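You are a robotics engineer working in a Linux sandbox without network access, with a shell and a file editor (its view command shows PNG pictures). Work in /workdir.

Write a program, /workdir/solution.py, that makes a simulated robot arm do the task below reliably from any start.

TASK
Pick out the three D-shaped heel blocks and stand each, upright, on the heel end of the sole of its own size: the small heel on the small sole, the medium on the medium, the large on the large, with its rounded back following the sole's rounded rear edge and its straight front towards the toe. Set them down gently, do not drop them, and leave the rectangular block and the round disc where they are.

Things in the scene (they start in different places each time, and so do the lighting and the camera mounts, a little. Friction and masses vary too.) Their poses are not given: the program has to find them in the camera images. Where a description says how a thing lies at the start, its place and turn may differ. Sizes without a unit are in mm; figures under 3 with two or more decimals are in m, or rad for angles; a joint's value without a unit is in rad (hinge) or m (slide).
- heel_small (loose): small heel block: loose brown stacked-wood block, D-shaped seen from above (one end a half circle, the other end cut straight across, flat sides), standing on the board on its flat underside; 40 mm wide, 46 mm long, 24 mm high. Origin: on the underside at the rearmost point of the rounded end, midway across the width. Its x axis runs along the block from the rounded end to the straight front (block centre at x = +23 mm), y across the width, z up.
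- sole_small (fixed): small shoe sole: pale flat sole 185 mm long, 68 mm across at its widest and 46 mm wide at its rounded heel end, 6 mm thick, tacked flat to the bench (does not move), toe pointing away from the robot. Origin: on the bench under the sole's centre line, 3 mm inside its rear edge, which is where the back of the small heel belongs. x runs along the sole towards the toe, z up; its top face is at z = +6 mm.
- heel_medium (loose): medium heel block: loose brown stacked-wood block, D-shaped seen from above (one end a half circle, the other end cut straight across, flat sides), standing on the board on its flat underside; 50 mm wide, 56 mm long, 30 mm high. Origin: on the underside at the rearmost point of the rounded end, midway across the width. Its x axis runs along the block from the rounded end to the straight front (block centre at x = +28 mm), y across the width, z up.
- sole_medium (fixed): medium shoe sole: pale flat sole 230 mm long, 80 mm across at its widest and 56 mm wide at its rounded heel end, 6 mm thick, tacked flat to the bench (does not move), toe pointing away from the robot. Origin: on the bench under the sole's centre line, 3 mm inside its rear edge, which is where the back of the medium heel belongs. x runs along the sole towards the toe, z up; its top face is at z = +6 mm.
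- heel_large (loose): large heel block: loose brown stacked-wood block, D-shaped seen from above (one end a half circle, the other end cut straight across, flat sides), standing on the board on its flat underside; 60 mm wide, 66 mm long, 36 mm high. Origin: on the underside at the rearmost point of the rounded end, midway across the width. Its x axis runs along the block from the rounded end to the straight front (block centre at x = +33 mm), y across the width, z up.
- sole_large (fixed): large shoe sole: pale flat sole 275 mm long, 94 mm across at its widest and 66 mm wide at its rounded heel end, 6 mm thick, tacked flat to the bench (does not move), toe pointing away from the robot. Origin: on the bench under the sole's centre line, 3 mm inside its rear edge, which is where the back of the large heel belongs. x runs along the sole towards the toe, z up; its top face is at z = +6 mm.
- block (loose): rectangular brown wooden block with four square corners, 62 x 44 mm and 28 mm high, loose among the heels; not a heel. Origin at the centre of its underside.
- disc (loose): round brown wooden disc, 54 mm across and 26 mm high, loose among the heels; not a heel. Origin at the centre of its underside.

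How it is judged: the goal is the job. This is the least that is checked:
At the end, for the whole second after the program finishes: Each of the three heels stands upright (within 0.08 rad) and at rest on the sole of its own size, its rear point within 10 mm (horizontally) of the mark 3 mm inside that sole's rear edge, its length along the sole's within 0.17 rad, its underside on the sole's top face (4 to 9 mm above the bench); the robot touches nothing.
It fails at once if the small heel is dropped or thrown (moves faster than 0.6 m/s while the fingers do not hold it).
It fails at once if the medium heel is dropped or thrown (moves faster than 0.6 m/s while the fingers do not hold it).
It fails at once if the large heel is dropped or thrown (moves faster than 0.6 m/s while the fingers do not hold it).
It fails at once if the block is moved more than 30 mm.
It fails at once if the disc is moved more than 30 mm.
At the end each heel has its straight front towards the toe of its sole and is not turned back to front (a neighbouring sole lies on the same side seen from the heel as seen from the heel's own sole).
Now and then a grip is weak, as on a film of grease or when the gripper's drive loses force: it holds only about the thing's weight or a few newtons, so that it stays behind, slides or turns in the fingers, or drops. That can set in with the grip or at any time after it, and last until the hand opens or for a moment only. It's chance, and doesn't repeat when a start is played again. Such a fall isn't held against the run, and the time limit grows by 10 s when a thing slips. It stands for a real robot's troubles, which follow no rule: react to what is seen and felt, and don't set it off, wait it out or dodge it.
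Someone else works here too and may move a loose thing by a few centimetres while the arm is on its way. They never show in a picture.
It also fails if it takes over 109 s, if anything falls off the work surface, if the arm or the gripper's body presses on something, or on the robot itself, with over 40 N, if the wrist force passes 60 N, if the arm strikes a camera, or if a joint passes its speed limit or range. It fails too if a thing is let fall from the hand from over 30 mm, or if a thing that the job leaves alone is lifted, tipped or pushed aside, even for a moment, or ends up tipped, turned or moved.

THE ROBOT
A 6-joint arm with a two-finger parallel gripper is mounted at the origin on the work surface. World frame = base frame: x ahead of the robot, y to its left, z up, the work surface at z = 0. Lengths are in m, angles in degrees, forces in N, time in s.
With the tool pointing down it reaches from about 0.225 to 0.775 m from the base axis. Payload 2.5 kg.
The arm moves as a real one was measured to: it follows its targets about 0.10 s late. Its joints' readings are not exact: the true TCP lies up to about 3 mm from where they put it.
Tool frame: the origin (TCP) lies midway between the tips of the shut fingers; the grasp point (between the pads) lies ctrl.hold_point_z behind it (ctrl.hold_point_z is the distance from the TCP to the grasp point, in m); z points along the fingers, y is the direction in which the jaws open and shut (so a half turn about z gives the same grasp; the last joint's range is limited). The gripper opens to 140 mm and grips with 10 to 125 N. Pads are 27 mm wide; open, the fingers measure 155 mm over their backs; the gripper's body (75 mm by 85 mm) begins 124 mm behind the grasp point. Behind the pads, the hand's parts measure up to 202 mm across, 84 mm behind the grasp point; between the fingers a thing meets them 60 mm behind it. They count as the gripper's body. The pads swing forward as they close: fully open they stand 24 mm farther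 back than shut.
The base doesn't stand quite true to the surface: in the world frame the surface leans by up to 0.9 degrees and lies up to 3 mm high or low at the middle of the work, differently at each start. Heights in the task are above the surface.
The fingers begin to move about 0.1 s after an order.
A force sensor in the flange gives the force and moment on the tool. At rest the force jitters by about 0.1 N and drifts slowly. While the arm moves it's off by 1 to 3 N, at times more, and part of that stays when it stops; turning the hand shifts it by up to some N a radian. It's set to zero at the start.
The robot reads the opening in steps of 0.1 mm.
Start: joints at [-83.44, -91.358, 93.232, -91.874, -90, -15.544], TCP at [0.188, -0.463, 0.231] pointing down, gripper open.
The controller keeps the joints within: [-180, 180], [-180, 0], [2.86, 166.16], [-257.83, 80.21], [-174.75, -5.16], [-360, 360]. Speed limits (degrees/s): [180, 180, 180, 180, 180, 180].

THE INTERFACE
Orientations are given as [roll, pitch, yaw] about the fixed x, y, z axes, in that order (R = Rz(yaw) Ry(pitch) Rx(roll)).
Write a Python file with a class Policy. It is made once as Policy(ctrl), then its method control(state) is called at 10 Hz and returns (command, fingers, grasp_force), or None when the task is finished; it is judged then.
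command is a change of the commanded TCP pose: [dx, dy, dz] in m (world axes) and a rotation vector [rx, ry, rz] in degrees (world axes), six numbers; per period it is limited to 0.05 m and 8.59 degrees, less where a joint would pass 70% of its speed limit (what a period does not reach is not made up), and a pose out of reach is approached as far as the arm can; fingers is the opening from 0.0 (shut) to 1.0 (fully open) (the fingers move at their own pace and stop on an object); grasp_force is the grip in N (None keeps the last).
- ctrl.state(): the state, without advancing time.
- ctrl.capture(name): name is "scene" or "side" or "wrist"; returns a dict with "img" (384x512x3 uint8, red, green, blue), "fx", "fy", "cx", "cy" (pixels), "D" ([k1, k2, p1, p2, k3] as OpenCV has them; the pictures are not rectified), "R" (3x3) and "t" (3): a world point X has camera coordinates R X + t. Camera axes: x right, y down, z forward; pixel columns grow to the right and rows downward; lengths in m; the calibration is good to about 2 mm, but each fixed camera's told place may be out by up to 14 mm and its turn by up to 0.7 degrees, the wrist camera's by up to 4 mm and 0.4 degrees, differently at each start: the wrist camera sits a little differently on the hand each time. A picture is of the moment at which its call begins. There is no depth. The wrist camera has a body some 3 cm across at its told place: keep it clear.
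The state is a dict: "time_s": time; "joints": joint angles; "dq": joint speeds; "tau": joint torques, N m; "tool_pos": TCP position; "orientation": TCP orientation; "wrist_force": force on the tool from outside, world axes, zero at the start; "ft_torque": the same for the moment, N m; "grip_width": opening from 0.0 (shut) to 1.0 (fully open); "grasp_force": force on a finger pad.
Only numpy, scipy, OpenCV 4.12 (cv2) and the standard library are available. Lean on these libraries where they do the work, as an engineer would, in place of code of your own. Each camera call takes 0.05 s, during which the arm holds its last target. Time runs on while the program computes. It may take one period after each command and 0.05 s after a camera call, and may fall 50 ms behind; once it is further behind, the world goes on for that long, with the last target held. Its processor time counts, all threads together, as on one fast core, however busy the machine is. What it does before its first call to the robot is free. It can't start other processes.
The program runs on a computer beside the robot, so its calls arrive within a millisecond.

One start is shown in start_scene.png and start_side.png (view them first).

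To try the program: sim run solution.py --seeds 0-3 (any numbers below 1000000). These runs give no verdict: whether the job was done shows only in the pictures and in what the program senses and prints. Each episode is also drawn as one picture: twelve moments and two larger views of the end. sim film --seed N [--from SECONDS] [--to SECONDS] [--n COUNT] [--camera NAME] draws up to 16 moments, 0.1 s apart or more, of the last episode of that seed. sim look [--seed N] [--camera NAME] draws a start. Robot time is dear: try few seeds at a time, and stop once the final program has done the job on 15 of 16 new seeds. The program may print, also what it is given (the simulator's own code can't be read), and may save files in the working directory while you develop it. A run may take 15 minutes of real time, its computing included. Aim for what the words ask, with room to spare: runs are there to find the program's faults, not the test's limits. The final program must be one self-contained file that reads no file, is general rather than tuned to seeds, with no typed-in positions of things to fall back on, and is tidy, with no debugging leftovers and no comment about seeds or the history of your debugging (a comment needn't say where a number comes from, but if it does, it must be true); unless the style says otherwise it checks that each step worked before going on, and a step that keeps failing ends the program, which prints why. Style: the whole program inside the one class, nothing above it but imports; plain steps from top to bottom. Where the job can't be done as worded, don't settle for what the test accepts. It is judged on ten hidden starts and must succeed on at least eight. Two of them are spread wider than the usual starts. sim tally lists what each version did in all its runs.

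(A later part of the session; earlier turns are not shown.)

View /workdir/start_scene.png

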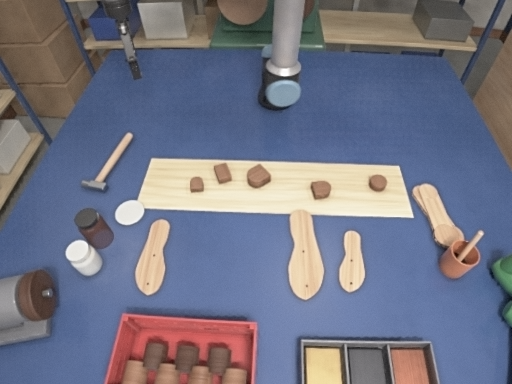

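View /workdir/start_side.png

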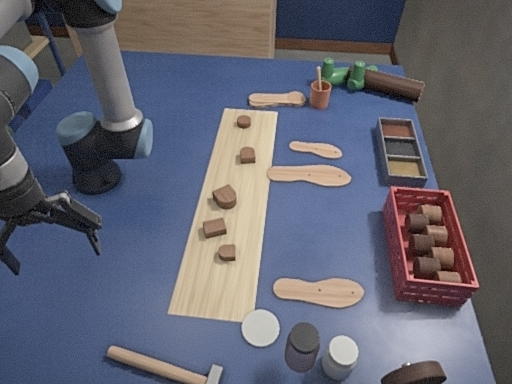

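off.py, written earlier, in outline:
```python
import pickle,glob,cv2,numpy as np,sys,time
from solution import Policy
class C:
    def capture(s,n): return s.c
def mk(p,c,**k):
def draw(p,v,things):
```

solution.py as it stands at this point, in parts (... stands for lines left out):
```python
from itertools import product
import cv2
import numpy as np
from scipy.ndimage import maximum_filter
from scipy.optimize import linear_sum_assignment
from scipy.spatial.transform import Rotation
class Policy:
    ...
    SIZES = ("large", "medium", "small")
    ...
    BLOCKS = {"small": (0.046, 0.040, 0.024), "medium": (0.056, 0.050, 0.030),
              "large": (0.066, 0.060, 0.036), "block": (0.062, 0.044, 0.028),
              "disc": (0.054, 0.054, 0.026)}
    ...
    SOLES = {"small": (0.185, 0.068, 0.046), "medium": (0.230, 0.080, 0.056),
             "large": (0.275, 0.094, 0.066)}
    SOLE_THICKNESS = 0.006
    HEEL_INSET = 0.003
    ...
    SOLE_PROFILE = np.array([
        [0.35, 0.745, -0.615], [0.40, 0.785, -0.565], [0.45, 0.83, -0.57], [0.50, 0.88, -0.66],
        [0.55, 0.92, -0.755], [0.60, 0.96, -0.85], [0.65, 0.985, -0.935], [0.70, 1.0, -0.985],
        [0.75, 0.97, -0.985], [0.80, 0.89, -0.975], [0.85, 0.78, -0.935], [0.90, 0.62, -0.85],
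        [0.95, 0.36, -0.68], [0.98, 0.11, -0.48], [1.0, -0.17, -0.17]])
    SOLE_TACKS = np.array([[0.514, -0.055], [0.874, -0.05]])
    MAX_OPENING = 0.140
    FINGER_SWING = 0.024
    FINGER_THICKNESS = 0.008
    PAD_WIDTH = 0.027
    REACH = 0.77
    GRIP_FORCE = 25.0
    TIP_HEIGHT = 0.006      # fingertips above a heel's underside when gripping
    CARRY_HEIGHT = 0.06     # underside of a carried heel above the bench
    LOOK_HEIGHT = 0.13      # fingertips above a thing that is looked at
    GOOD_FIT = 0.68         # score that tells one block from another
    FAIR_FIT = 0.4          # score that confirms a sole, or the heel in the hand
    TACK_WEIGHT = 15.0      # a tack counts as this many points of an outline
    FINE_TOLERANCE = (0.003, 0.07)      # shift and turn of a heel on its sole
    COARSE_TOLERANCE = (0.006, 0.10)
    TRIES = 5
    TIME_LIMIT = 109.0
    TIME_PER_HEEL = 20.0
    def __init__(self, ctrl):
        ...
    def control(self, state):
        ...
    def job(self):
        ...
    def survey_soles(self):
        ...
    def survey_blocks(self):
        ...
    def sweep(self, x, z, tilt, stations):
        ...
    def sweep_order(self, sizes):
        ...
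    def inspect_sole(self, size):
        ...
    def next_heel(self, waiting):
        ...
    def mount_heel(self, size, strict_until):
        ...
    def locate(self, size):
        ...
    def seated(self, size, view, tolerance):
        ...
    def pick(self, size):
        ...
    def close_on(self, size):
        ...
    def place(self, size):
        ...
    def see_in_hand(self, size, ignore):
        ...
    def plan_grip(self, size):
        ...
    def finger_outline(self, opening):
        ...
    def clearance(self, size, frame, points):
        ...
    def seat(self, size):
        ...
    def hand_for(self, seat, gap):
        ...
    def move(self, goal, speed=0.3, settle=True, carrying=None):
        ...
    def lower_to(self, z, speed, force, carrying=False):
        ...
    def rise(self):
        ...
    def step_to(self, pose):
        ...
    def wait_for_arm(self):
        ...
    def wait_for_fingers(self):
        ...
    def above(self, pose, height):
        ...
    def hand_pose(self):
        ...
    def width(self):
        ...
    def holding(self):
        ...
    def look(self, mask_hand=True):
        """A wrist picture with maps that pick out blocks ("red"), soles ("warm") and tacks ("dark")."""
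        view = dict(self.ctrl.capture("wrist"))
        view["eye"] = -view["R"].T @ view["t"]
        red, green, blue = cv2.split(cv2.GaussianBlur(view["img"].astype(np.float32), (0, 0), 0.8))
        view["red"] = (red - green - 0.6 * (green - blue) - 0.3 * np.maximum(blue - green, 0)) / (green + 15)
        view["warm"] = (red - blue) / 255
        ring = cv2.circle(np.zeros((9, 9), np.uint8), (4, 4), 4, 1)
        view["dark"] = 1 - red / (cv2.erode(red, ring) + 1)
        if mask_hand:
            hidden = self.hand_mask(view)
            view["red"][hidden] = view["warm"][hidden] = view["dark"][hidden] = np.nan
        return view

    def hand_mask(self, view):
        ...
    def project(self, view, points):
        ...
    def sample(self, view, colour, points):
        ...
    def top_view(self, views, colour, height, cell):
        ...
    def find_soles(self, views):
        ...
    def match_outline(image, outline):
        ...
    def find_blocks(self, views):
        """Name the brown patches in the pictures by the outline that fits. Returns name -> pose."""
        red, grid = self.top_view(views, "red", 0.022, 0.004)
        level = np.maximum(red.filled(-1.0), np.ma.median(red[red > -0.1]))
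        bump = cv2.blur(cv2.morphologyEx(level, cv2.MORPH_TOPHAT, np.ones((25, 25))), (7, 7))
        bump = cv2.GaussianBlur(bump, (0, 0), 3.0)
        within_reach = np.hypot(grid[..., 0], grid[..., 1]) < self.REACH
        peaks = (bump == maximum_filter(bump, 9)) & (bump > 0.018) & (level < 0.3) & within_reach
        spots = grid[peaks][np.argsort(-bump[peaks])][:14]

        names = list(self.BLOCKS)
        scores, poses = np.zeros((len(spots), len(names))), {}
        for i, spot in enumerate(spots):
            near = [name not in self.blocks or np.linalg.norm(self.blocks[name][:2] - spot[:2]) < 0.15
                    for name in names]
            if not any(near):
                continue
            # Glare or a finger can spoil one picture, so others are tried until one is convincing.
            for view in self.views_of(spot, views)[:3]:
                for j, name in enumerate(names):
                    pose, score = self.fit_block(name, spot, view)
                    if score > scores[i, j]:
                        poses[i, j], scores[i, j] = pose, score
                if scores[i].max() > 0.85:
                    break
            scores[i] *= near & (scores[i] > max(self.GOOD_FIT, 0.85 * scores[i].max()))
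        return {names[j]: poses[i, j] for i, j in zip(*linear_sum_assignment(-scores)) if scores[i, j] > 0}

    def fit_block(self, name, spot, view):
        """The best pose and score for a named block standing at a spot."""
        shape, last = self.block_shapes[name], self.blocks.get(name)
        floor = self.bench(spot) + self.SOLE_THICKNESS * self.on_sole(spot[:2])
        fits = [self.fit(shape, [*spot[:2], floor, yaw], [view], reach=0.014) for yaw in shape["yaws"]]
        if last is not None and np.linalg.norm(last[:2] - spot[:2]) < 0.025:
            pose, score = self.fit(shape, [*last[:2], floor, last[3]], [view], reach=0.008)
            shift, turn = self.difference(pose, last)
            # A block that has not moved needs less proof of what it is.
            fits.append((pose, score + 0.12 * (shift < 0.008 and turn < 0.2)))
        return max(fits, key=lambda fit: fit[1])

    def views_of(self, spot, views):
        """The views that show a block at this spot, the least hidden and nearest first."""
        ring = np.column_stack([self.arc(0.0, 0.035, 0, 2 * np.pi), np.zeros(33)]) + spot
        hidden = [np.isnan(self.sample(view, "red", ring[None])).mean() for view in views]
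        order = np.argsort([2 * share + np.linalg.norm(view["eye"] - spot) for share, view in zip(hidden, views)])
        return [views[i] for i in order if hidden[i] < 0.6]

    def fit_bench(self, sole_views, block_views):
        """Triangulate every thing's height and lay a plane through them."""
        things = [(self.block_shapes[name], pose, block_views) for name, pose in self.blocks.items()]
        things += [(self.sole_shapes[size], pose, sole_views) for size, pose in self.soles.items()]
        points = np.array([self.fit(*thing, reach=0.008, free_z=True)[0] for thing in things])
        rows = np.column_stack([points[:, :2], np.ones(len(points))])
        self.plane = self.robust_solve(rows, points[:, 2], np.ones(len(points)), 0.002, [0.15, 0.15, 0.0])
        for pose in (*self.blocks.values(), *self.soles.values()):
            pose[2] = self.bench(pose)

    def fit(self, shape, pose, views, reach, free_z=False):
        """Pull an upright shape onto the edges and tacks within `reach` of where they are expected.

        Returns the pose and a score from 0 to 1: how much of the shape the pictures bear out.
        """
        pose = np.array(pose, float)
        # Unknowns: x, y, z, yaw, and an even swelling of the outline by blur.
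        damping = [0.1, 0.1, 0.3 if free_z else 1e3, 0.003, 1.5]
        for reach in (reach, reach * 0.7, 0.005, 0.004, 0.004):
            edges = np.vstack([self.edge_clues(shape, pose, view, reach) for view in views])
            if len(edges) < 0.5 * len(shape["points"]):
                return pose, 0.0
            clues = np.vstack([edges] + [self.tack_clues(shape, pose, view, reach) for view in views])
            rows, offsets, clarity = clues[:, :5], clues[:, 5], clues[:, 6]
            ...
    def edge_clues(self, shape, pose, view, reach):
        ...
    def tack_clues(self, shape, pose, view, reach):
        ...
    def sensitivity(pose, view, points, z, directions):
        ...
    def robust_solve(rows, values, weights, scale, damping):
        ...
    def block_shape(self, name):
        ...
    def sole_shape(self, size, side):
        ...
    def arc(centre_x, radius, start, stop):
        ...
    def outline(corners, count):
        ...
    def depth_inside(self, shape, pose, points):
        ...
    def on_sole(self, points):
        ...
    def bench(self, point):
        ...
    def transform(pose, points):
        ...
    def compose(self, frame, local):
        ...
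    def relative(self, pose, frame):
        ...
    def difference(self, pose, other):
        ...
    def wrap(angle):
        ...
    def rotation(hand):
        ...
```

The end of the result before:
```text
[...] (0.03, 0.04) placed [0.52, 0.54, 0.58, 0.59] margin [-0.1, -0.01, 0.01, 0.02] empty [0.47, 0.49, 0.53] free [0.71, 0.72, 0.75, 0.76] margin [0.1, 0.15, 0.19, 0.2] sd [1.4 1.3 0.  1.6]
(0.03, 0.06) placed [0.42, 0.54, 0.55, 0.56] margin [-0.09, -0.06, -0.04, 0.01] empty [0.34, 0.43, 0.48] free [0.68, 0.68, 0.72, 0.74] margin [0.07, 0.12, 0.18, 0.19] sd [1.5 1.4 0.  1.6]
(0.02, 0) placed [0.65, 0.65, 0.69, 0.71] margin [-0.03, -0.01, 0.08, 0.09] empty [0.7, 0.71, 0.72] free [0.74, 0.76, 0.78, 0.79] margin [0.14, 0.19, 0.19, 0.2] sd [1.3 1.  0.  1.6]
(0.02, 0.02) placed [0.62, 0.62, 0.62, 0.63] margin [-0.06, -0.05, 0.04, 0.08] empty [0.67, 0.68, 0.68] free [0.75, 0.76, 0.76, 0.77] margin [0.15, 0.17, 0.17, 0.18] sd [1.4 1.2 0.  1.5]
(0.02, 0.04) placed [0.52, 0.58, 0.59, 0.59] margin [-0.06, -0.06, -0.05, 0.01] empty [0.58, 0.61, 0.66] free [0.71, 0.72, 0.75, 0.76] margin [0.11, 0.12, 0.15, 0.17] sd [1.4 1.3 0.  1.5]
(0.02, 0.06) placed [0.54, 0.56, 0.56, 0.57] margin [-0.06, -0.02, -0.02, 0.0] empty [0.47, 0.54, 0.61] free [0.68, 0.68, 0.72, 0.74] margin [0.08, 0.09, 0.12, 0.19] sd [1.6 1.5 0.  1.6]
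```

```bash
cd /workdir; python3 - <<'E'
from off import *
np.set_printoptions(precision=3)
P=[];E=[]
for f in sorted(glob.glob('data/r_*.pk')):
    d=pickle.load(open(f,'rb')); p=Policy(C())
    for i,c in enumerate(d['V']):
        if i<8 or c['k'] or len(c['blocks'])<5: continue
        for n in p.SIZES:
            q=c['soles'][n]; b=c['blocks'][n]
            if np.linalg.norm(c['st']['tool_pos']-q[:3]-[0,0,.13])<.02:
                v=mk(p,c); v['l']=v['img'][...,1].astype(np.float32); sh=p.block_shapes[n]; isp=p.difference(b,q)[0]<.015
                top=np.c_[p.transform(q,.6*sh['points']),np.full(48,q[2]+.006+sh['height'])][None]
                t=d['shapes'][n]['tacks']; ah=np.c_[p.transform(q,np.linspace(t[0],t[1],20)),np.full(20,q[2]+.006)][None]
                m=lambda k,x:np.nanmedian(p.sample(v,k,x))
                (P if isp else E).append([m('red',top)-m('red',ah),m('l',top)/m('l',ah)])
P=np.array(P);E=np.array(E);print(len(P),len(E))
print(P[np.argsort(P[:,0])[:6]],P[np.argsort(-P[:,1])[:6]],E[np.argsort(-E[:,0])[:6]],E[np.argsort(E[:,1])[:6]],sep='\n')
k=lambda a:a[:,0]-.1*np.log(a[:,1]); print(np.sort(k(P))[:5],np.sort(k(E))[-5:])
E
```

```text
Traceback (most recent call last):
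  File "<stdin>", line 13, in <module>
KeyError: 'tacks'
```

```bash
cd /workdir; python3 - <<'E'
from off import *
np.set_printoptions(precision=3)
P=[];E=[]
for f in sorted(glob.glob('data/r_*.pk')):
    d=pickle.load(open(f,'rb')); p=Policy(C())
    for i,c in enumerate(d['V']):
        if i<8 or c['k'] or len(c['blocks'])<5: continue
        for n in p.SIZES:
            q=c['soles'][n]; b=c['blocks'][n]
            if np.linalg.norm(c['st']['tool_pos']-q[:3]-[0,0,.13])<.02:
                v=mk(p,c); v['l']=v['img'][...,1].astype(np.float32); sh=p.block_shapes[n]; isp=p.difference(b,q)[0]<.015
                top=np.c_[p.transform(q,.6*sh['points']),np.full(48,q[2]+.006+sh['height'])][None]
                t=p.sole_shape(n,1)['tacks']; ah=np.c_[p.transform(q,np.linspace(t[0],t[1],20)),np.full(20,q[2]+.006)][None]
                m=lambda k,x:np.nanmedian(p.sample(v,k,x))
                (P if isp else E).append([m('red',top)-m('red',ah),m('l',top)/m('l',ah)])
P=np.array(P);E=np.array(E);print(len(P),len(E))
print(P[np.argsort(P[:,0])[:6]],P[np.argsort(-P[:,1])[:6]],E[np.argsort(-E[:,0])[:6]],E[np.argsort(E[:,1])[:6]],sep='\n')
k=lambda a:a[:,0]-.1*np.log(a[:,1]); print(np.sort(k(P))[:5],np.sort(k(E))[-5:])
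E
```

```text
63 36
[[0.031 0.814]
 [0.032 0.797]
 [0.057 0.745]
 [0.057 0.744]
 [0.058 0.731]
 [0.058 0.893]]
[[0.093 0.954]
 [0.092 0.944]
 [0.076 0.894]
 [0.058 0.893]
 [0.078 0.887]
 [0.069 0.88 ]]
[[0.014 0.926]
 [0.011 0.957]
 [0.009 1.003]
 [0.009 0.952]
 [0.009 0.964]
 [0.009 0.917]]
[[0.009 0.917]
 [0.014 0.926]
 [0.005 0.935]
 [0.006 0.942]
 [0.005 0.95 ]
 [0.009 0.952]]
[0.052 0.055 0.069 0.081 0.081] [0.012 0.014 0.016 0.017 0.022]
```

```bash
cd /workdir; python3 - <<'E'
s=open('solution.py').read()
def R(a,b):
    global s
    assert s.count(a)==1,a
    s=s.replace(a,b)
def B(a,b,new):
    global s
    i=s.index(a); j=s.index(b); s=s[:i]+new+s[j:]
B("    def fit_block","    def views_of",'''    def fit_block(self, name, spot, view):
        """The best pose and score for a named block standing at a spot."""
        shape, last = self.block_shapes[name], self.blocks.get(name)
        floor = self.bench(spot) + self.SOLE_THICKNESS * self.on_sole(spot[:2])
        fits = [self.fit(shape, [*spot[:2], floor, yaw], [view], reach=0.014) for yaw in shape["yaws"]]
        if last is None or np.linalg.norm(last[:2] - spot[:2]) > 0.025:
            return max(fits, key=lambda fit: fit[1])

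        fits.append(self.fit(shape, [*last[:2], floor, last[3]], [view], reach=0.008))
        pose, score = max(fits, key=lambda fit: fit[1])
        shift, turn = self.difference(pose, last)
        if shift > 0.008 or turn > 0.2:
            return pose, score
        # A block that has not moved needs less proof of what it is. A bare sole ends in the same
        # outline as its heel, so there the proof has to come from the colour.
        if name in self.mounted():
            return pose, score + 0.25 * self.browner_than_sole(name, pose, view)
        return pose, score + 0.12

    def mounted(self):
        """The heels that were last at the heel end of their own soles."""
        return [size for size in self.SIZES
                if size in self.blocks and self.difference(self.blocks[size], self.soles[size])[0] < 0.015]

    def browner_than_sole(self, size, pose, view):
        """Whether a heel's top at this pose is redder and darker than its sole between the tacks."""
        top = self.transform(pose, 0.6 * self.block_shapes[size]["points"])
        sole = self.transform(self.soles[size], np.linspace(*self.sole_shapes[size]["tacks"], 20))
        tones = []
        for points, z in ((top, pose[2] + self.BLOCKS[size][2]), (sole, pose[2])):
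            points = np.insert(points, 2, z, axis=1)[None]
            tone = self.sample(view, "red", points) - 0.1 * self.sample(view, "light", points)
            if np.isnan(tone).all():
                return False
            tones.append(np.nanmedian(tone))
        return tones[0] - tones[1] > 0.035

''')
R('''        spots = grid[peaks][np.argsort(-bump[peaks])][:14]
''','''        spots = list(grid[peaks][np.argsort(-bump[peaks])][:14])
        for size in self.mounted():
            spot = self.blocks[size][:3] + [0, 0, 0.016]
            if all(np.linalg.norm(spot - other) > 0.02 for other in spots):
                spots.append(spot)
''')
R('''        ring = cv2.circle(''','''        view["light"] = np.log(green + 1)
        ring = cv2.circle(''')
open('solution.py','w').write(s)
E
cat > rep2.py <<'E'
from off import *
from multiprocessing import Pool
def run(f):
    d=pickle.load(open(f,'rb')); p=Policy(C()); p.sole_shapes={n:p.sole_shape(n,-1 if n=='medium' else 1) for n in p.SIZES}; out=[]
    for i,c in enumerate(d['V']):
        if i<8 or c['k'] or len(c['blocks'])<5 or c['st']['grip_width']<.3: continue
        v=mk(p,c); p.soles=c['soles']; p.plane=c['plane']; p.blocks=dict(c['blocks']); tp=c['st']['tool_pos']
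        b=p.find_blocks([v])
        for n,q in b.items():
            if p.difference(q,c['blocks'][n])[0]>.02: out.append('%d JUMP %s %.0f'%(i,n,p.difference(q,c['blocks'][n])[0]*1e3))
        for n in p.SIZES:
            q=c['soles'][n]; p.blocks=dict(c['blocks'])
            if np.linalg.norm(tp-q[:3]-[0,0,.13])<.02:
                if n in p.mounted(): out.append('%.2f'%p.fit_block(n,q[:3],v)[1] if n in b else '%d MISS %s'%(i,n))
                else:
                    p.blocks[n]=p.seat(n); g=p.find_blocks([v])
                    if n in g and p.difference(g[n],q)[0]<.02: out.append('%d FALSE %s'%(i,n))
    return f+' '+' '.join(out)
if __name__=='__main__': print('\n'.join(Pool(4).map(run,sorted(glob.glob('data/r_*.pk')))))
E
OMP_NUM_THREADS=1 python3 rep2.py
```

```text
data/r_352061.pk 1.23 0.95 1.03 0.97 1.23
data/r_368592.pk 1.12 1.07 1.14 1.01 0.81
data/r_378890.pk 1.20 1.19 1.16 1.20 1.19 1.18 1.21
data/r_390944.pk 1.23 1.18 1.17 1.18 1.22
data/r_398887.pk 1.13 1.11 1.16 1.16 1.13
data/r_400272.pk 0.90 1.03 0.94 0.90 1.04
data/r_400606.pk 0.84 0.90 1.10 0.87 0.83
data/r_400996.pk 1.19 1.19 1.14 1.18 1.19
data/r_402959.pk 1.15 1.13 1.10 1.18 1.10 1.02
data/r_410886.pk 1.06 0.98 1.07 0.97 1.07
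data/r_414262.pk 1.11 1.19 0.96 1.10 1.18
data/r_422218.pk 1.15 1.19 1.18 1.09 1.20
```

```bash
cd /workdir; md5sum solution.py; sim run solution.py --seeds 200-203; sim run solution.py --seeds 204-207
```

```text
277b15712df43fb7b7d3ba0ca9c04aab  solution.py
seed 200: ran (54.87 s, 4.37 s of it while the program computed)
  peaks (forces smoothed over 0.04 s; joint_speed as a share of its limit): {'wrist_N': 15.6, 'joint_speed': 0.56}
  printed:
    The small heel is 1.2 mm and 1.9 deg from its place
    The large heel is 0.9 mm and 0.7 deg from its place
    The medium heel is 1.5 mm and 0.1 deg from its place
    The large heel is 0.7 mm and 2.1 deg from its place
    The small heel is 0.9 mm and 2.3 deg from its place
    All three heels stand on their soles at 53.3 s
seed 201: ran (61.79 s, 3.69 s of it while the program computed)
  peaks (forces smoothed over 0.04 s; joint_speed as a share of its limit): {'wrist_N': 15.87, 'joint_speed': 0.56}
  printed:
    The medium heel is 0.9 mm and 0.6 deg from its place
    The small heel is 1.5 mm and 1.3 deg from its place
    The large heel is 1.2 mm and 1.1 deg from its place
    The small heel is 1.3 mm and 3.1 deg from its place
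    The medium heel is 0.9 mm and 0.2 deg from its place
    All three heels stand on their soles at 60.2 s
seed 202: ran (60.68 s, 3.48 s of it while the program computed)
  peaks (forces smoothed over 0.04 s; joint_speed as a share of its limit): {'wrist_N': 13.13, 'joint_speed': 0.56}
  printed:
    The small heel is 2.0 mm and 0.7 deg from its place
    The large heel is 0.6 mm and 1.4 deg from its place
    The medium heel is 0.8 mm and 2.1 deg from its place
    The small heel is 2.1 mm and 0.7 deg from its place
    The large heel is 0.5 mm and 0.8 deg from its place
    All three heels stand on their soles at 59.2 s
seed 203: ran (70.29 s, 4.59 s of it while the program computed)
  peaks (forces smoothed over 0.04 s; joint_speed as a share of its limit): {'wrist_N': 15.54, 'joint_speed': 0.56}; upsets: ['heel_small was moved 23 mm at 14.5 s']
  printed:
    The small heel is 0.9 mm and 6.3 deg from its place
    The small heel is 1.3 mm and 2.0 deg from its place
    The medium heel is 0.7 mm and 0.5 deg from its place
    The large heel is 1.0 mm and 0.4 deg from its place
    The small heel is 1.1 mm and 2.4 deg from its place
    The medium heel is 0.9 mm and 0.5 deg from its place
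    All three heels stand on their soles at 68.7 s
seed 200 drawn, picture: /workdir/pics/film_36_200.png
seed 201 drawn, picture: /workdir/pics/film_36_201.png
seed 202 drawn, picture: /workdir/pics/film_36_202.png
seed 203 drawn, picture: /workdir/pics/film_36_203.png
4 run
seed 204: ran (77.81 s, 4.21 s of it while the program computed)
  peaks (forces smoothed over 0.04 s; joint_speed as a share of its limit): {'wrist_N': 14.04, 'joint_speed': 0.56}
  printed:
    Bad grip on the small heel: 39.6 mm, 7 N
    The small heel is 0.7 mm and 0.2 deg from its place
    The large heel is 0.2 mm and 0.9 deg from its place
    The medium heel is 3.6 mm and 0.1 deg from its place
    The medium heel is 1.0 mm and 1.0 deg from its place
    The small heel is 0.8 mm and 1.1 deg from its place
    The large heel is 0.2 mm and 0.4 deg from its place
    All three heels stand on their soles at 76.3 s
seed 205: ran (67.03 s, 3.73 s of it while the program computed)
  peaks (forces smoothed over 0.04 s; joint_speed as a share of its limit): {'wrist_N': 16.46, 'joint_speed': 0.56}; upsets: ['heel_small was moved 21 mm at 11.1 s']
  printed:
    The large heel is 1.5 mm and 0.3 deg from its place
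    The medium heel is 0.5 mm and 2.7 deg from its place
    The small heel is 8.3 mm and 1.0 deg from its place
    The small heel is 1.4 mm and 0.7 deg from its place
    The large heel is 1.4 mm and 0.4 deg from its place
    The medium heel is 0.5 mm and 1.3 deg from its place
    All three heels stand on their soles at 65.6 s
seed 206: ran (56.93 s, 3.53 s of it while the program computed)
  peaks (forces smoothed over 0.04 s; joint_speed as a share of its limit): {'wrist_N': 15.89, 'joint_speed': 0.56}; upsets: ['heel_small was moved 22 mm at 13.0 s']
  printed:
    The small heel is 0.2 mm and 3.4 deg from its place
    The large heel is 0.3 mm and 0.3 deg from its place
    The medium heel is 1.0 mm and 0.9 deg from its place
    The small heel is 0.3 mm and 3.5 deg from its place
    The large heel is 0.1 mm and 0.5 deg from its place
    All three heels stand on their soles at 55.5 s
seed 207: ran (60.59 s, 4.59 s of it while the program computed)
  peaks (forces smoothed over 0.04 s; joint_speed as a share of its limit): {'wrist_N': 13.91, 'joint_speed': 0.64}; upsets: ['heel_small was moved 16 mm at 2.0 s']
  printed:
    The large heel is 1.8 mm and 0.1 deg from its place
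    The small heel is 0.2 mm and 1.1 deg from its place
    The medium heel is 2.5 mm and 0.6 deg from its place
    The large heel is 2.2 mm and 2.1 deg from its place
    The small heel is 0.3 mm and 1.1 deg from its place
    All three heels stand on their soles at 59.0 s
seed 204 drawn, picture: /workdir/pics/film_40_204.png
seed 205 drawn, picture: /workdir/pics/film_40_205.png
seed 206 drawn, picture: /workdir/pics/film_40_206.png
seed 207 drawn, picture: /workdir/pics/film_40_207.png
4 run
```

```bash
cd /workdir; sim run solution.py --seeds 208-211; sim run solution.py --seeds 212-215
```

```text
seed 208: ran (63.18 s, 3.92 s of it while the program computed)
  peaks (forces smoothed over 0.04 s; joint_speed as a share of its limit): {'wrist_N': 10.66, 'joint_speed': 0.6}
  printed:
    The medium heel is 1.0 mm and 1.2 deg from its place
    The large heel is 2.5 mm and 1.0 deg from its place
    The small heel is 0.9 mm and 1.6 deg from its place
    The large heel is 2.0 mm and 0.2 deg from its place
    The medium heel is 1.3 mm and 1.3 deg from its place
    All three heels stand on their soles at 61.7 s
seed 209: ran (57.61 s, 4.71 s of it while the program computed)
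  peaks (forces smoothed over 0.04 s; joint_speed as a share of its limit): {'wrist_N': 20.66, 'joint_speed': 0.56}
  printed:
    The medium heel is 0.1 mm and 1.0 deg from its place
    The small heel is 0.4 mm and 1.2 deg from its place
    The large heel is 1.3 mm and 0.9 deg from its place
    The medium heel is 0.4 mm and 0.2 deg from its place
    The small heel is 0.5 mm and 0.5 deg from its place
    All three heels stand on their soles at 55.9 s
seed 210: ran (60.52 s, 4.22 s of it while the program computed)
  peaks (forces smoothed over 0.04 s; joint_speed as a share of its limit): {'wrist_N': 14.33, 'joint_speed': 0.58}; upsets: ['heel_small was moved 23 mm at 5.5 s']
  printed:
    The small heel is 1.3 mm and 1.4 deg from its place
    The medium heel is 2.6 mm and 0.9 deg from its place
    The large heel is 1.1 mm and 0.0 deg from its place
    The small heel is 1.2 mm and 1.2 deg from its place
    The medium heel is 2.5 mm and 0.4 deg from its place
    All three heels stand on their soles at 59.0 s
seed 211: ran (63.93 s, 3.53 s of it while the program computed)
  peaks (forces smoothed over 0.04 s; joint_speed as a share of its limit): {'wrist_N': 15.44, 'joint_speed': 0.6}; upsets: ['heel_small was moved 22 mm at 9.4 s']
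  printed:
    The medium heel is 1.5 mm and 1.2 deg from its place
    The small heel is 1.8 mm and 0.9 deg from its place
    The large heel is 0.9 mm and 0.1 deg from its place
    The small heel is 1.7 mm and 0.9 deg from its place
    The medium heel is 1.3 mm and 1.3 deg from its place
    All three heels stand on their soles at 62.3 s
seed 208 drawn, picture: /workdir/pics/film_44_208.png
seed 209 drawn, picture: /workdir/pics/film_44_209.png
seed 210 drawn, picture: /workdir/pics/film_44_210.png
seed 211 drawn, picture: /workdir/pics/film_44_211.png
4 run
seed 212: ran (60.07 s, 2.17 s of it while the program computed)
  peaks (forces smoothed over 0.04 s; joint_speed as a share of its limit): {'wrist_N': 9.58, 'joint_speed': 0.56}
  printed:
    The large heel is 0.5 mm and 0.3 deg from its place
    The medium heel is 0.6 mm and 0.7 deg from its place
    The small heel is 1.3 mm and 0.4 deg from its place
    The large heel is 0.5 mm and 0.7 deg from its place
    The medium heel is 0.6 mm and 0.7 deg from its place
    All three heels stand on their soles at 58.6 s
seed 213: ran (64.96 s, 4.06 s of it while the program computed)
  peaks (forces smoothed over 0.04 s; joint_speed as a share of its limit): {'wrist_N': 20.86, 'joint_speed': 0.56}
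  printed:
    Bad grip on the medium heel: 49.9 mm, 4 N
    The medium heel is 1.4 mm and 1.2 deg from its place
    The small heel is 1.2 mm and 0.5 deg from its place
    The large heel is 0.8 mm and 0.9 deg from its place
    The medium heel is 1.3 mm and 1.7 deg from its place
    The small heel is 1.3 mm and 0.9 deg from its place
    All three heels stand on their soles at 63.5 s
seed 214: ran (63.03 s, 3.62 s of it while the program computed)
  peaks (forces smoothed over 0.04 s; joint_speed as a share of its limit): {'wrist_N': 8.95, 'joint_speed': 0.56}; upsets: ['heel_small was moved 24 mm at 7.4 s']
  printed:
    The large heel is 1.5 mm and 0.7 deg from its place
    The medium heel is 0.1 mm and 2.0 deg from its place
    The small heel is 0.6 mm and 3.7 deg from its place
    The medium heel is 0.1 mm and 1.4 deg from its place
    The large heel is 1.5 mm and 0.5 deg from its place
    All three heels stand on their soles at 61.5 s
seed 215: ran (65.74 s, 6.29 s of it while the program computed)
  peaks (forces smoothed over 0.04 s; joint_speed as a share of its limit): {'wrist_N': 13.88, 'joint_speed': 0.56}; upsets: ['heel_small was moved 25 mm at 8.6 s']
  printed:
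    The medium heel is 1.7 mm and 0.3 deg from its place
    The small heel is 0.5 mm and 1.3 deg from its place
    The large heel is 0.6 mm and 0.7 deg from its place
    The small heel is 0.6 mm and 0.9 deg from its place
    The medium heel is 1.7 mm and 0.2 deg from its place
    All three heels stand on their soles at 64.1 s
seed 212 drawn, picture: /workdir/pics/film_48_212.png
seed 213 drawn, picture: /workdir/pics/film_48_213.png
seed 214 drawn, picture: /workdir/pics/film_48_214.png
seed 215 drawn, picture: /workdir/pics/film_48_215.png
4 run
```

```bash
cd /workdir; python3 - <<'E'
import cv2,glob,numpy as np
T=[]
for s in range(200,216):
    im=cv2.imread(glob.glob(f'pics/film_*_{s}.png')[0])
    a=im[80:180,60:260]; b=im[530:630,960:1160]
    l=cv2.resize(np.vstack([a,b]),(380,380),interpolation=cv2.INTER_CUBIC); r=cv2.resize(im[770:1070,800:1080],(355,380),interpolation=cv2.INTER_CUBIC)
    t=np.hstack([l,r]); cv2.putText(t,str(s),(5,20),0,.7,(0,255,255),2); T.append(t)
for k in (0,1): cv2.imwrite(f'm{k}.png',np.vstack([np.hstack(T[i:i+2]) for i in range(8*k,8*k+8,2)]))
E
sim tally; md5sum solution.py; grep -nE "dbg|pickle|open\(|seed" solution.py
```

View /workdir/m0.png

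View /workdir/m1.png

```text
version 1, probe.py: 1 runs, on seeds 1; peak wrist force 0 N, highest fall 0 mm, largest shift of a thing to be left alone 0 mm
version 2, probe.py: 6 runs, on seeds 1-6; peak wrist force 2 N, highest fall 0 mm, largest shift of a thing to be left alone 0 mm
version 3, dev.py: 1 runs, on seeds 1; peak wrist force 16 N, highest fall 0 mm, largest shift of a thing to be left alone 0 mm
version 4, dev.py: 4 runs, on seeds 2-5; peak wrist force 21 N, highest fall 1 mm, largest shift of a thing to be left alone 0 mm
version 5, dev.py: 4 runs, on seeds 2-5; peak wrist force 17 N, highest fall 0 mm, largest shift of a thing to be left alone 0 mm
version 6, dev.py: 6 runs, on seeds 10-15; peak wrist force 18 N, highest fall 0 mm, largest shift of a thing to be left alone 0 mm
version 7, dev_inj.py: 1 runs, on seeds 11; peak wrist force 18 N, highest fall 41 mm, largest shift of a thing to be left alone 0 mm
version 8, solution.py: 8 runs, on seeds 100-107; peak wrist force 21 N, highest fall 0 mm, largest shift of a thing to be left alone 0 mm
version 9, dev.py: 1 runs, on seeds 106; peak wrist force 15 N, highest fall 0 mm, largest shift of a thing to be left alone 0 mm
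version 10, solution.py as it stands: 16 runs, on seeds 200-215; peak wrist force 21 N, highest fall 0 mm, largest shift of a thing to be left alone 0 mm
277b15712df43fb7b7d3ba0ca9c04aab  solution.py
```

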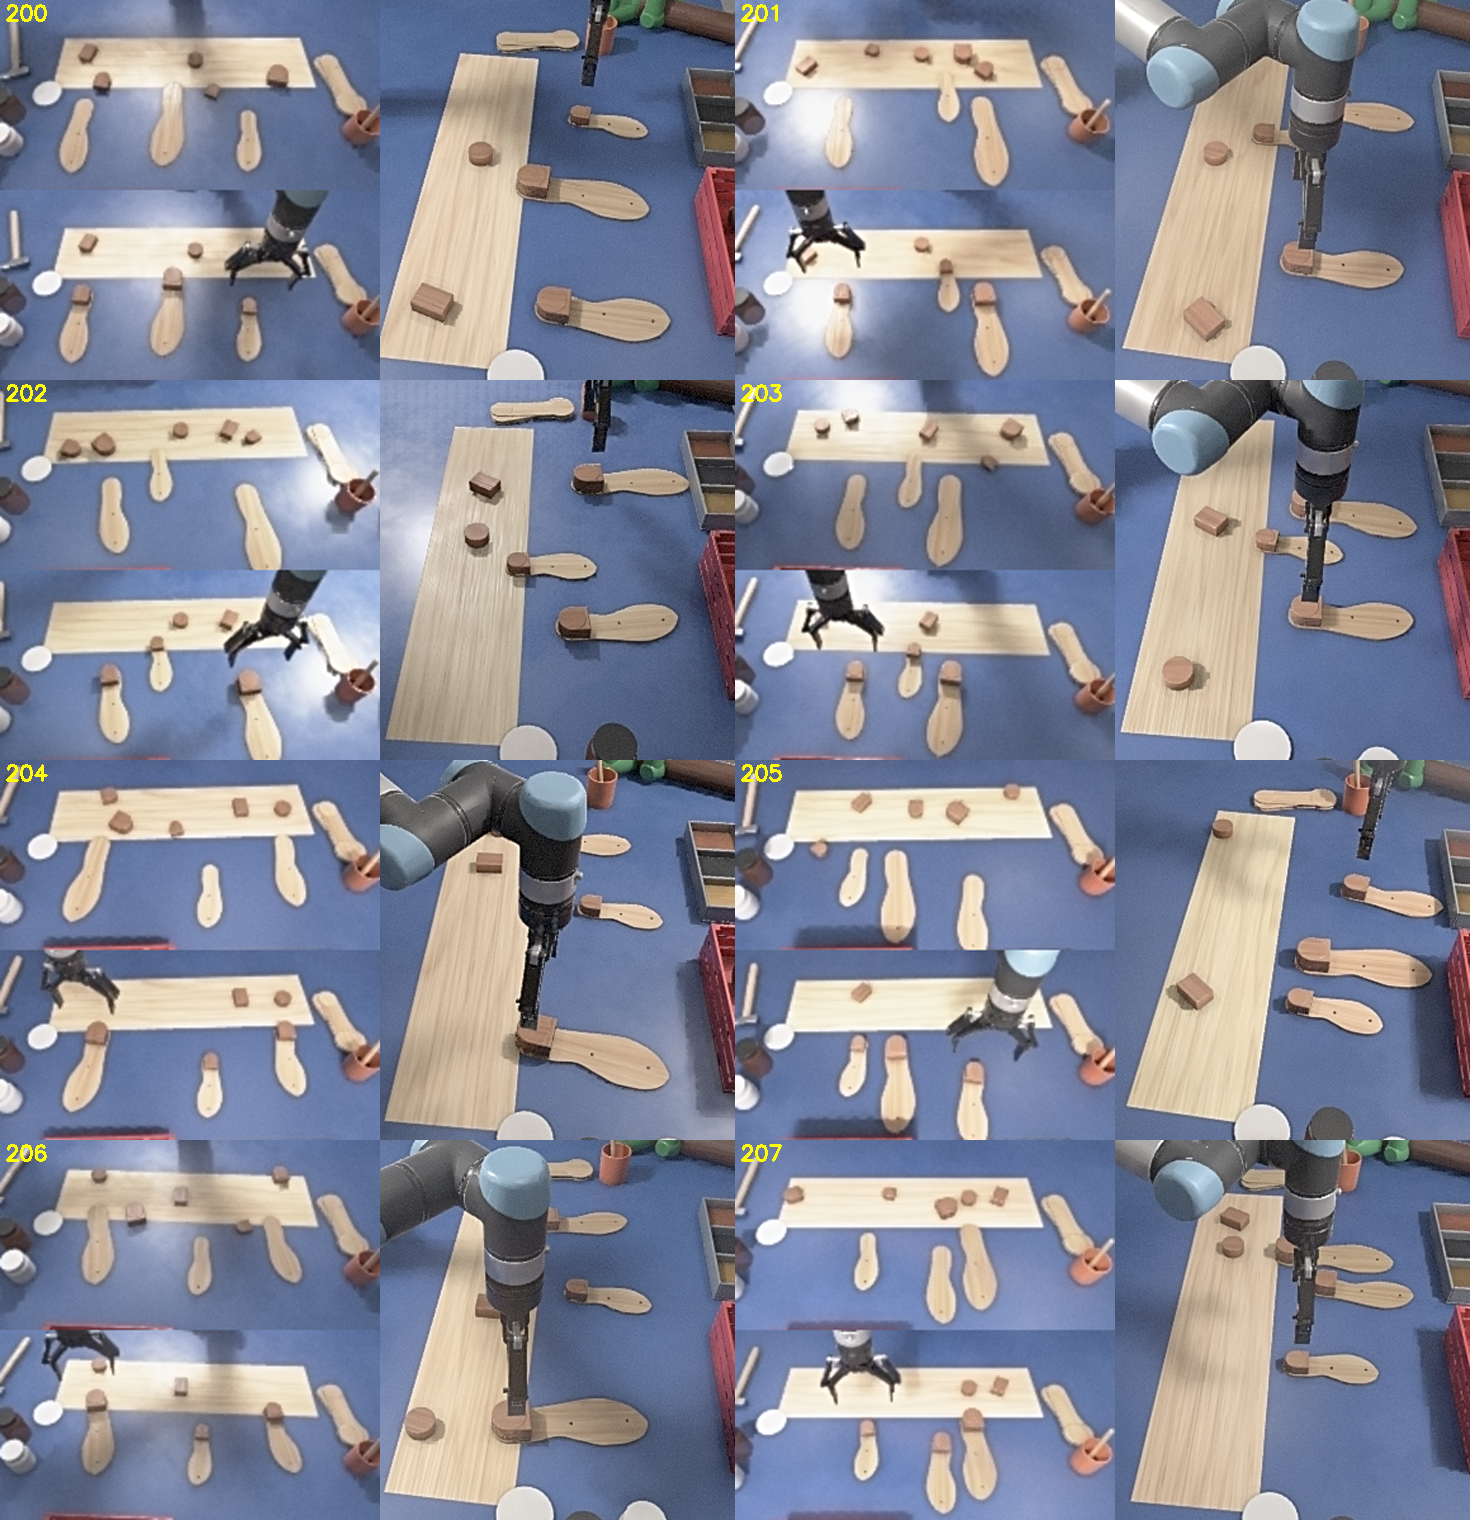

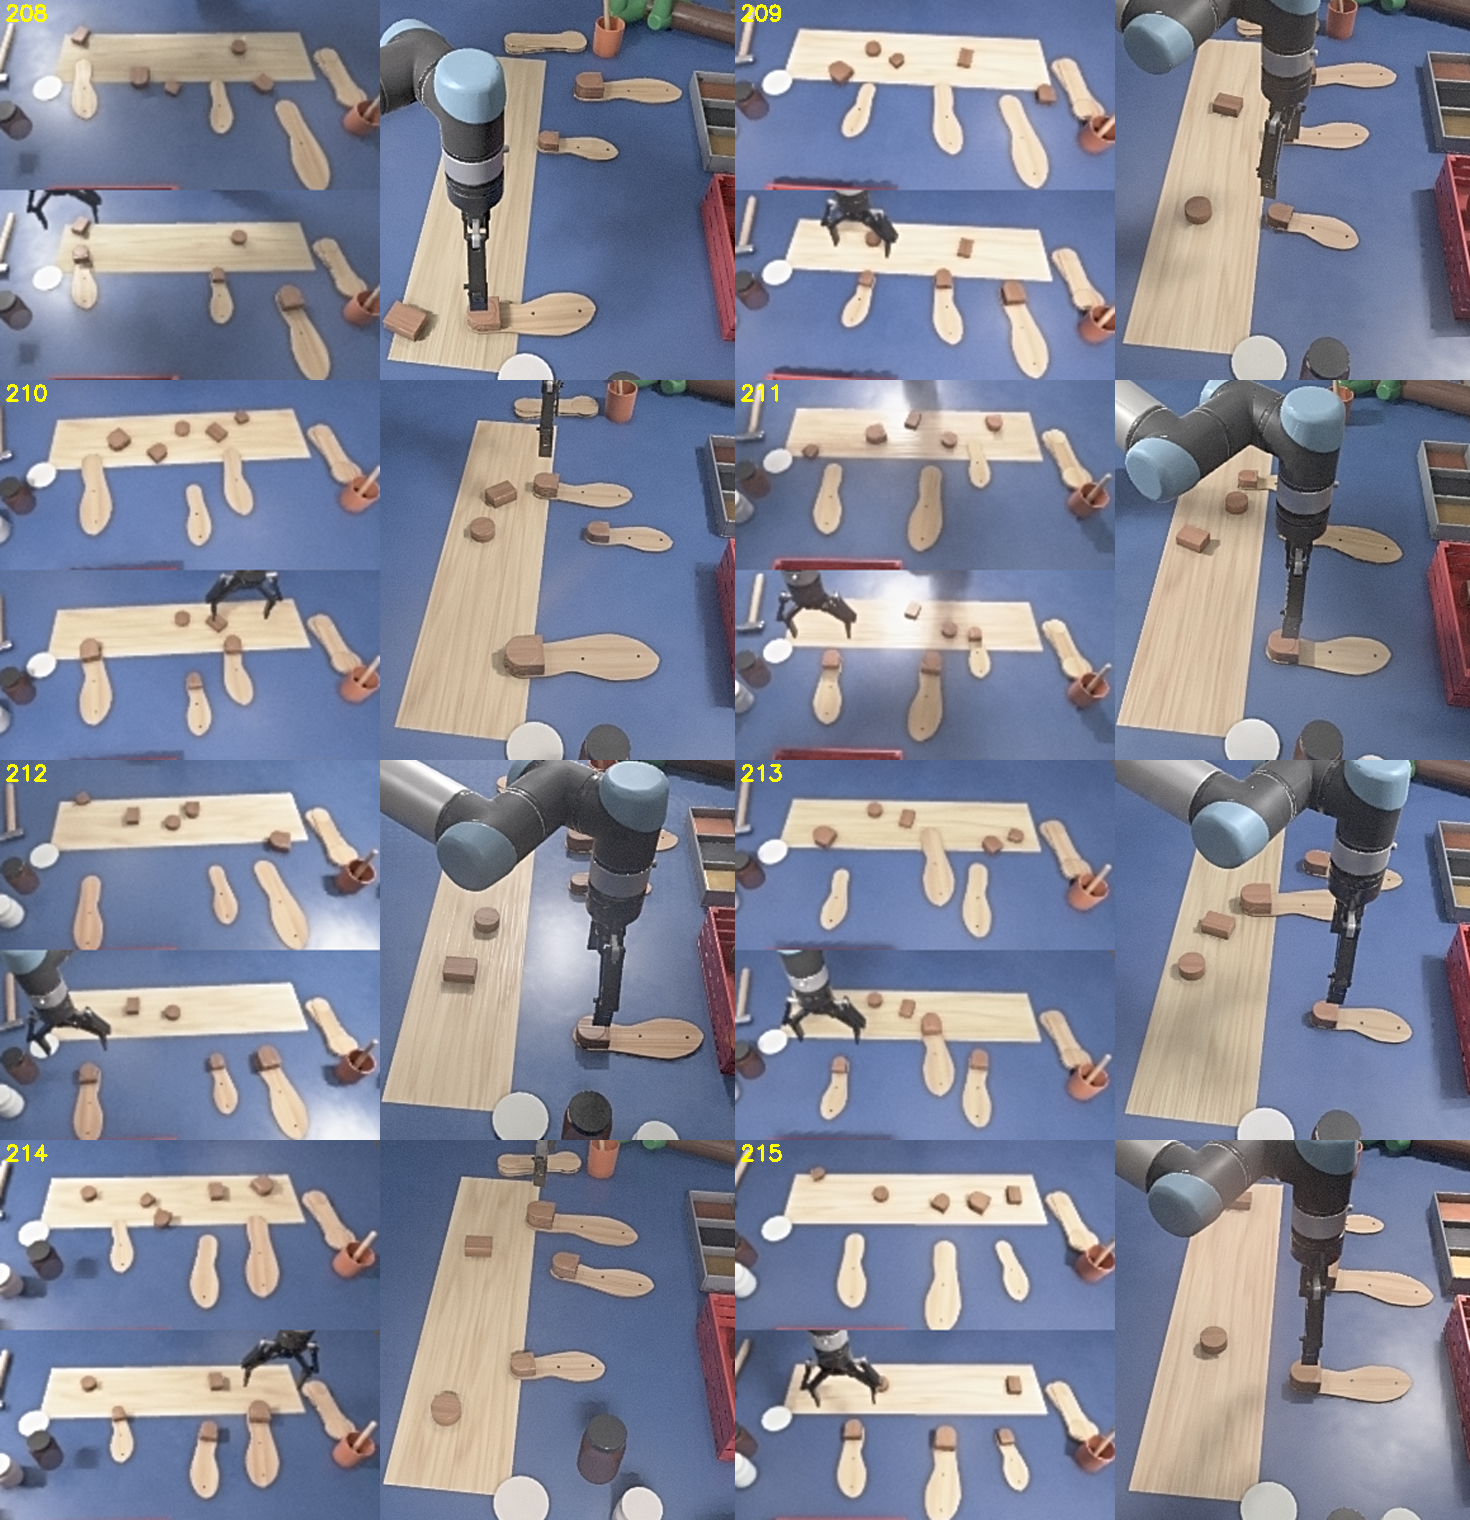

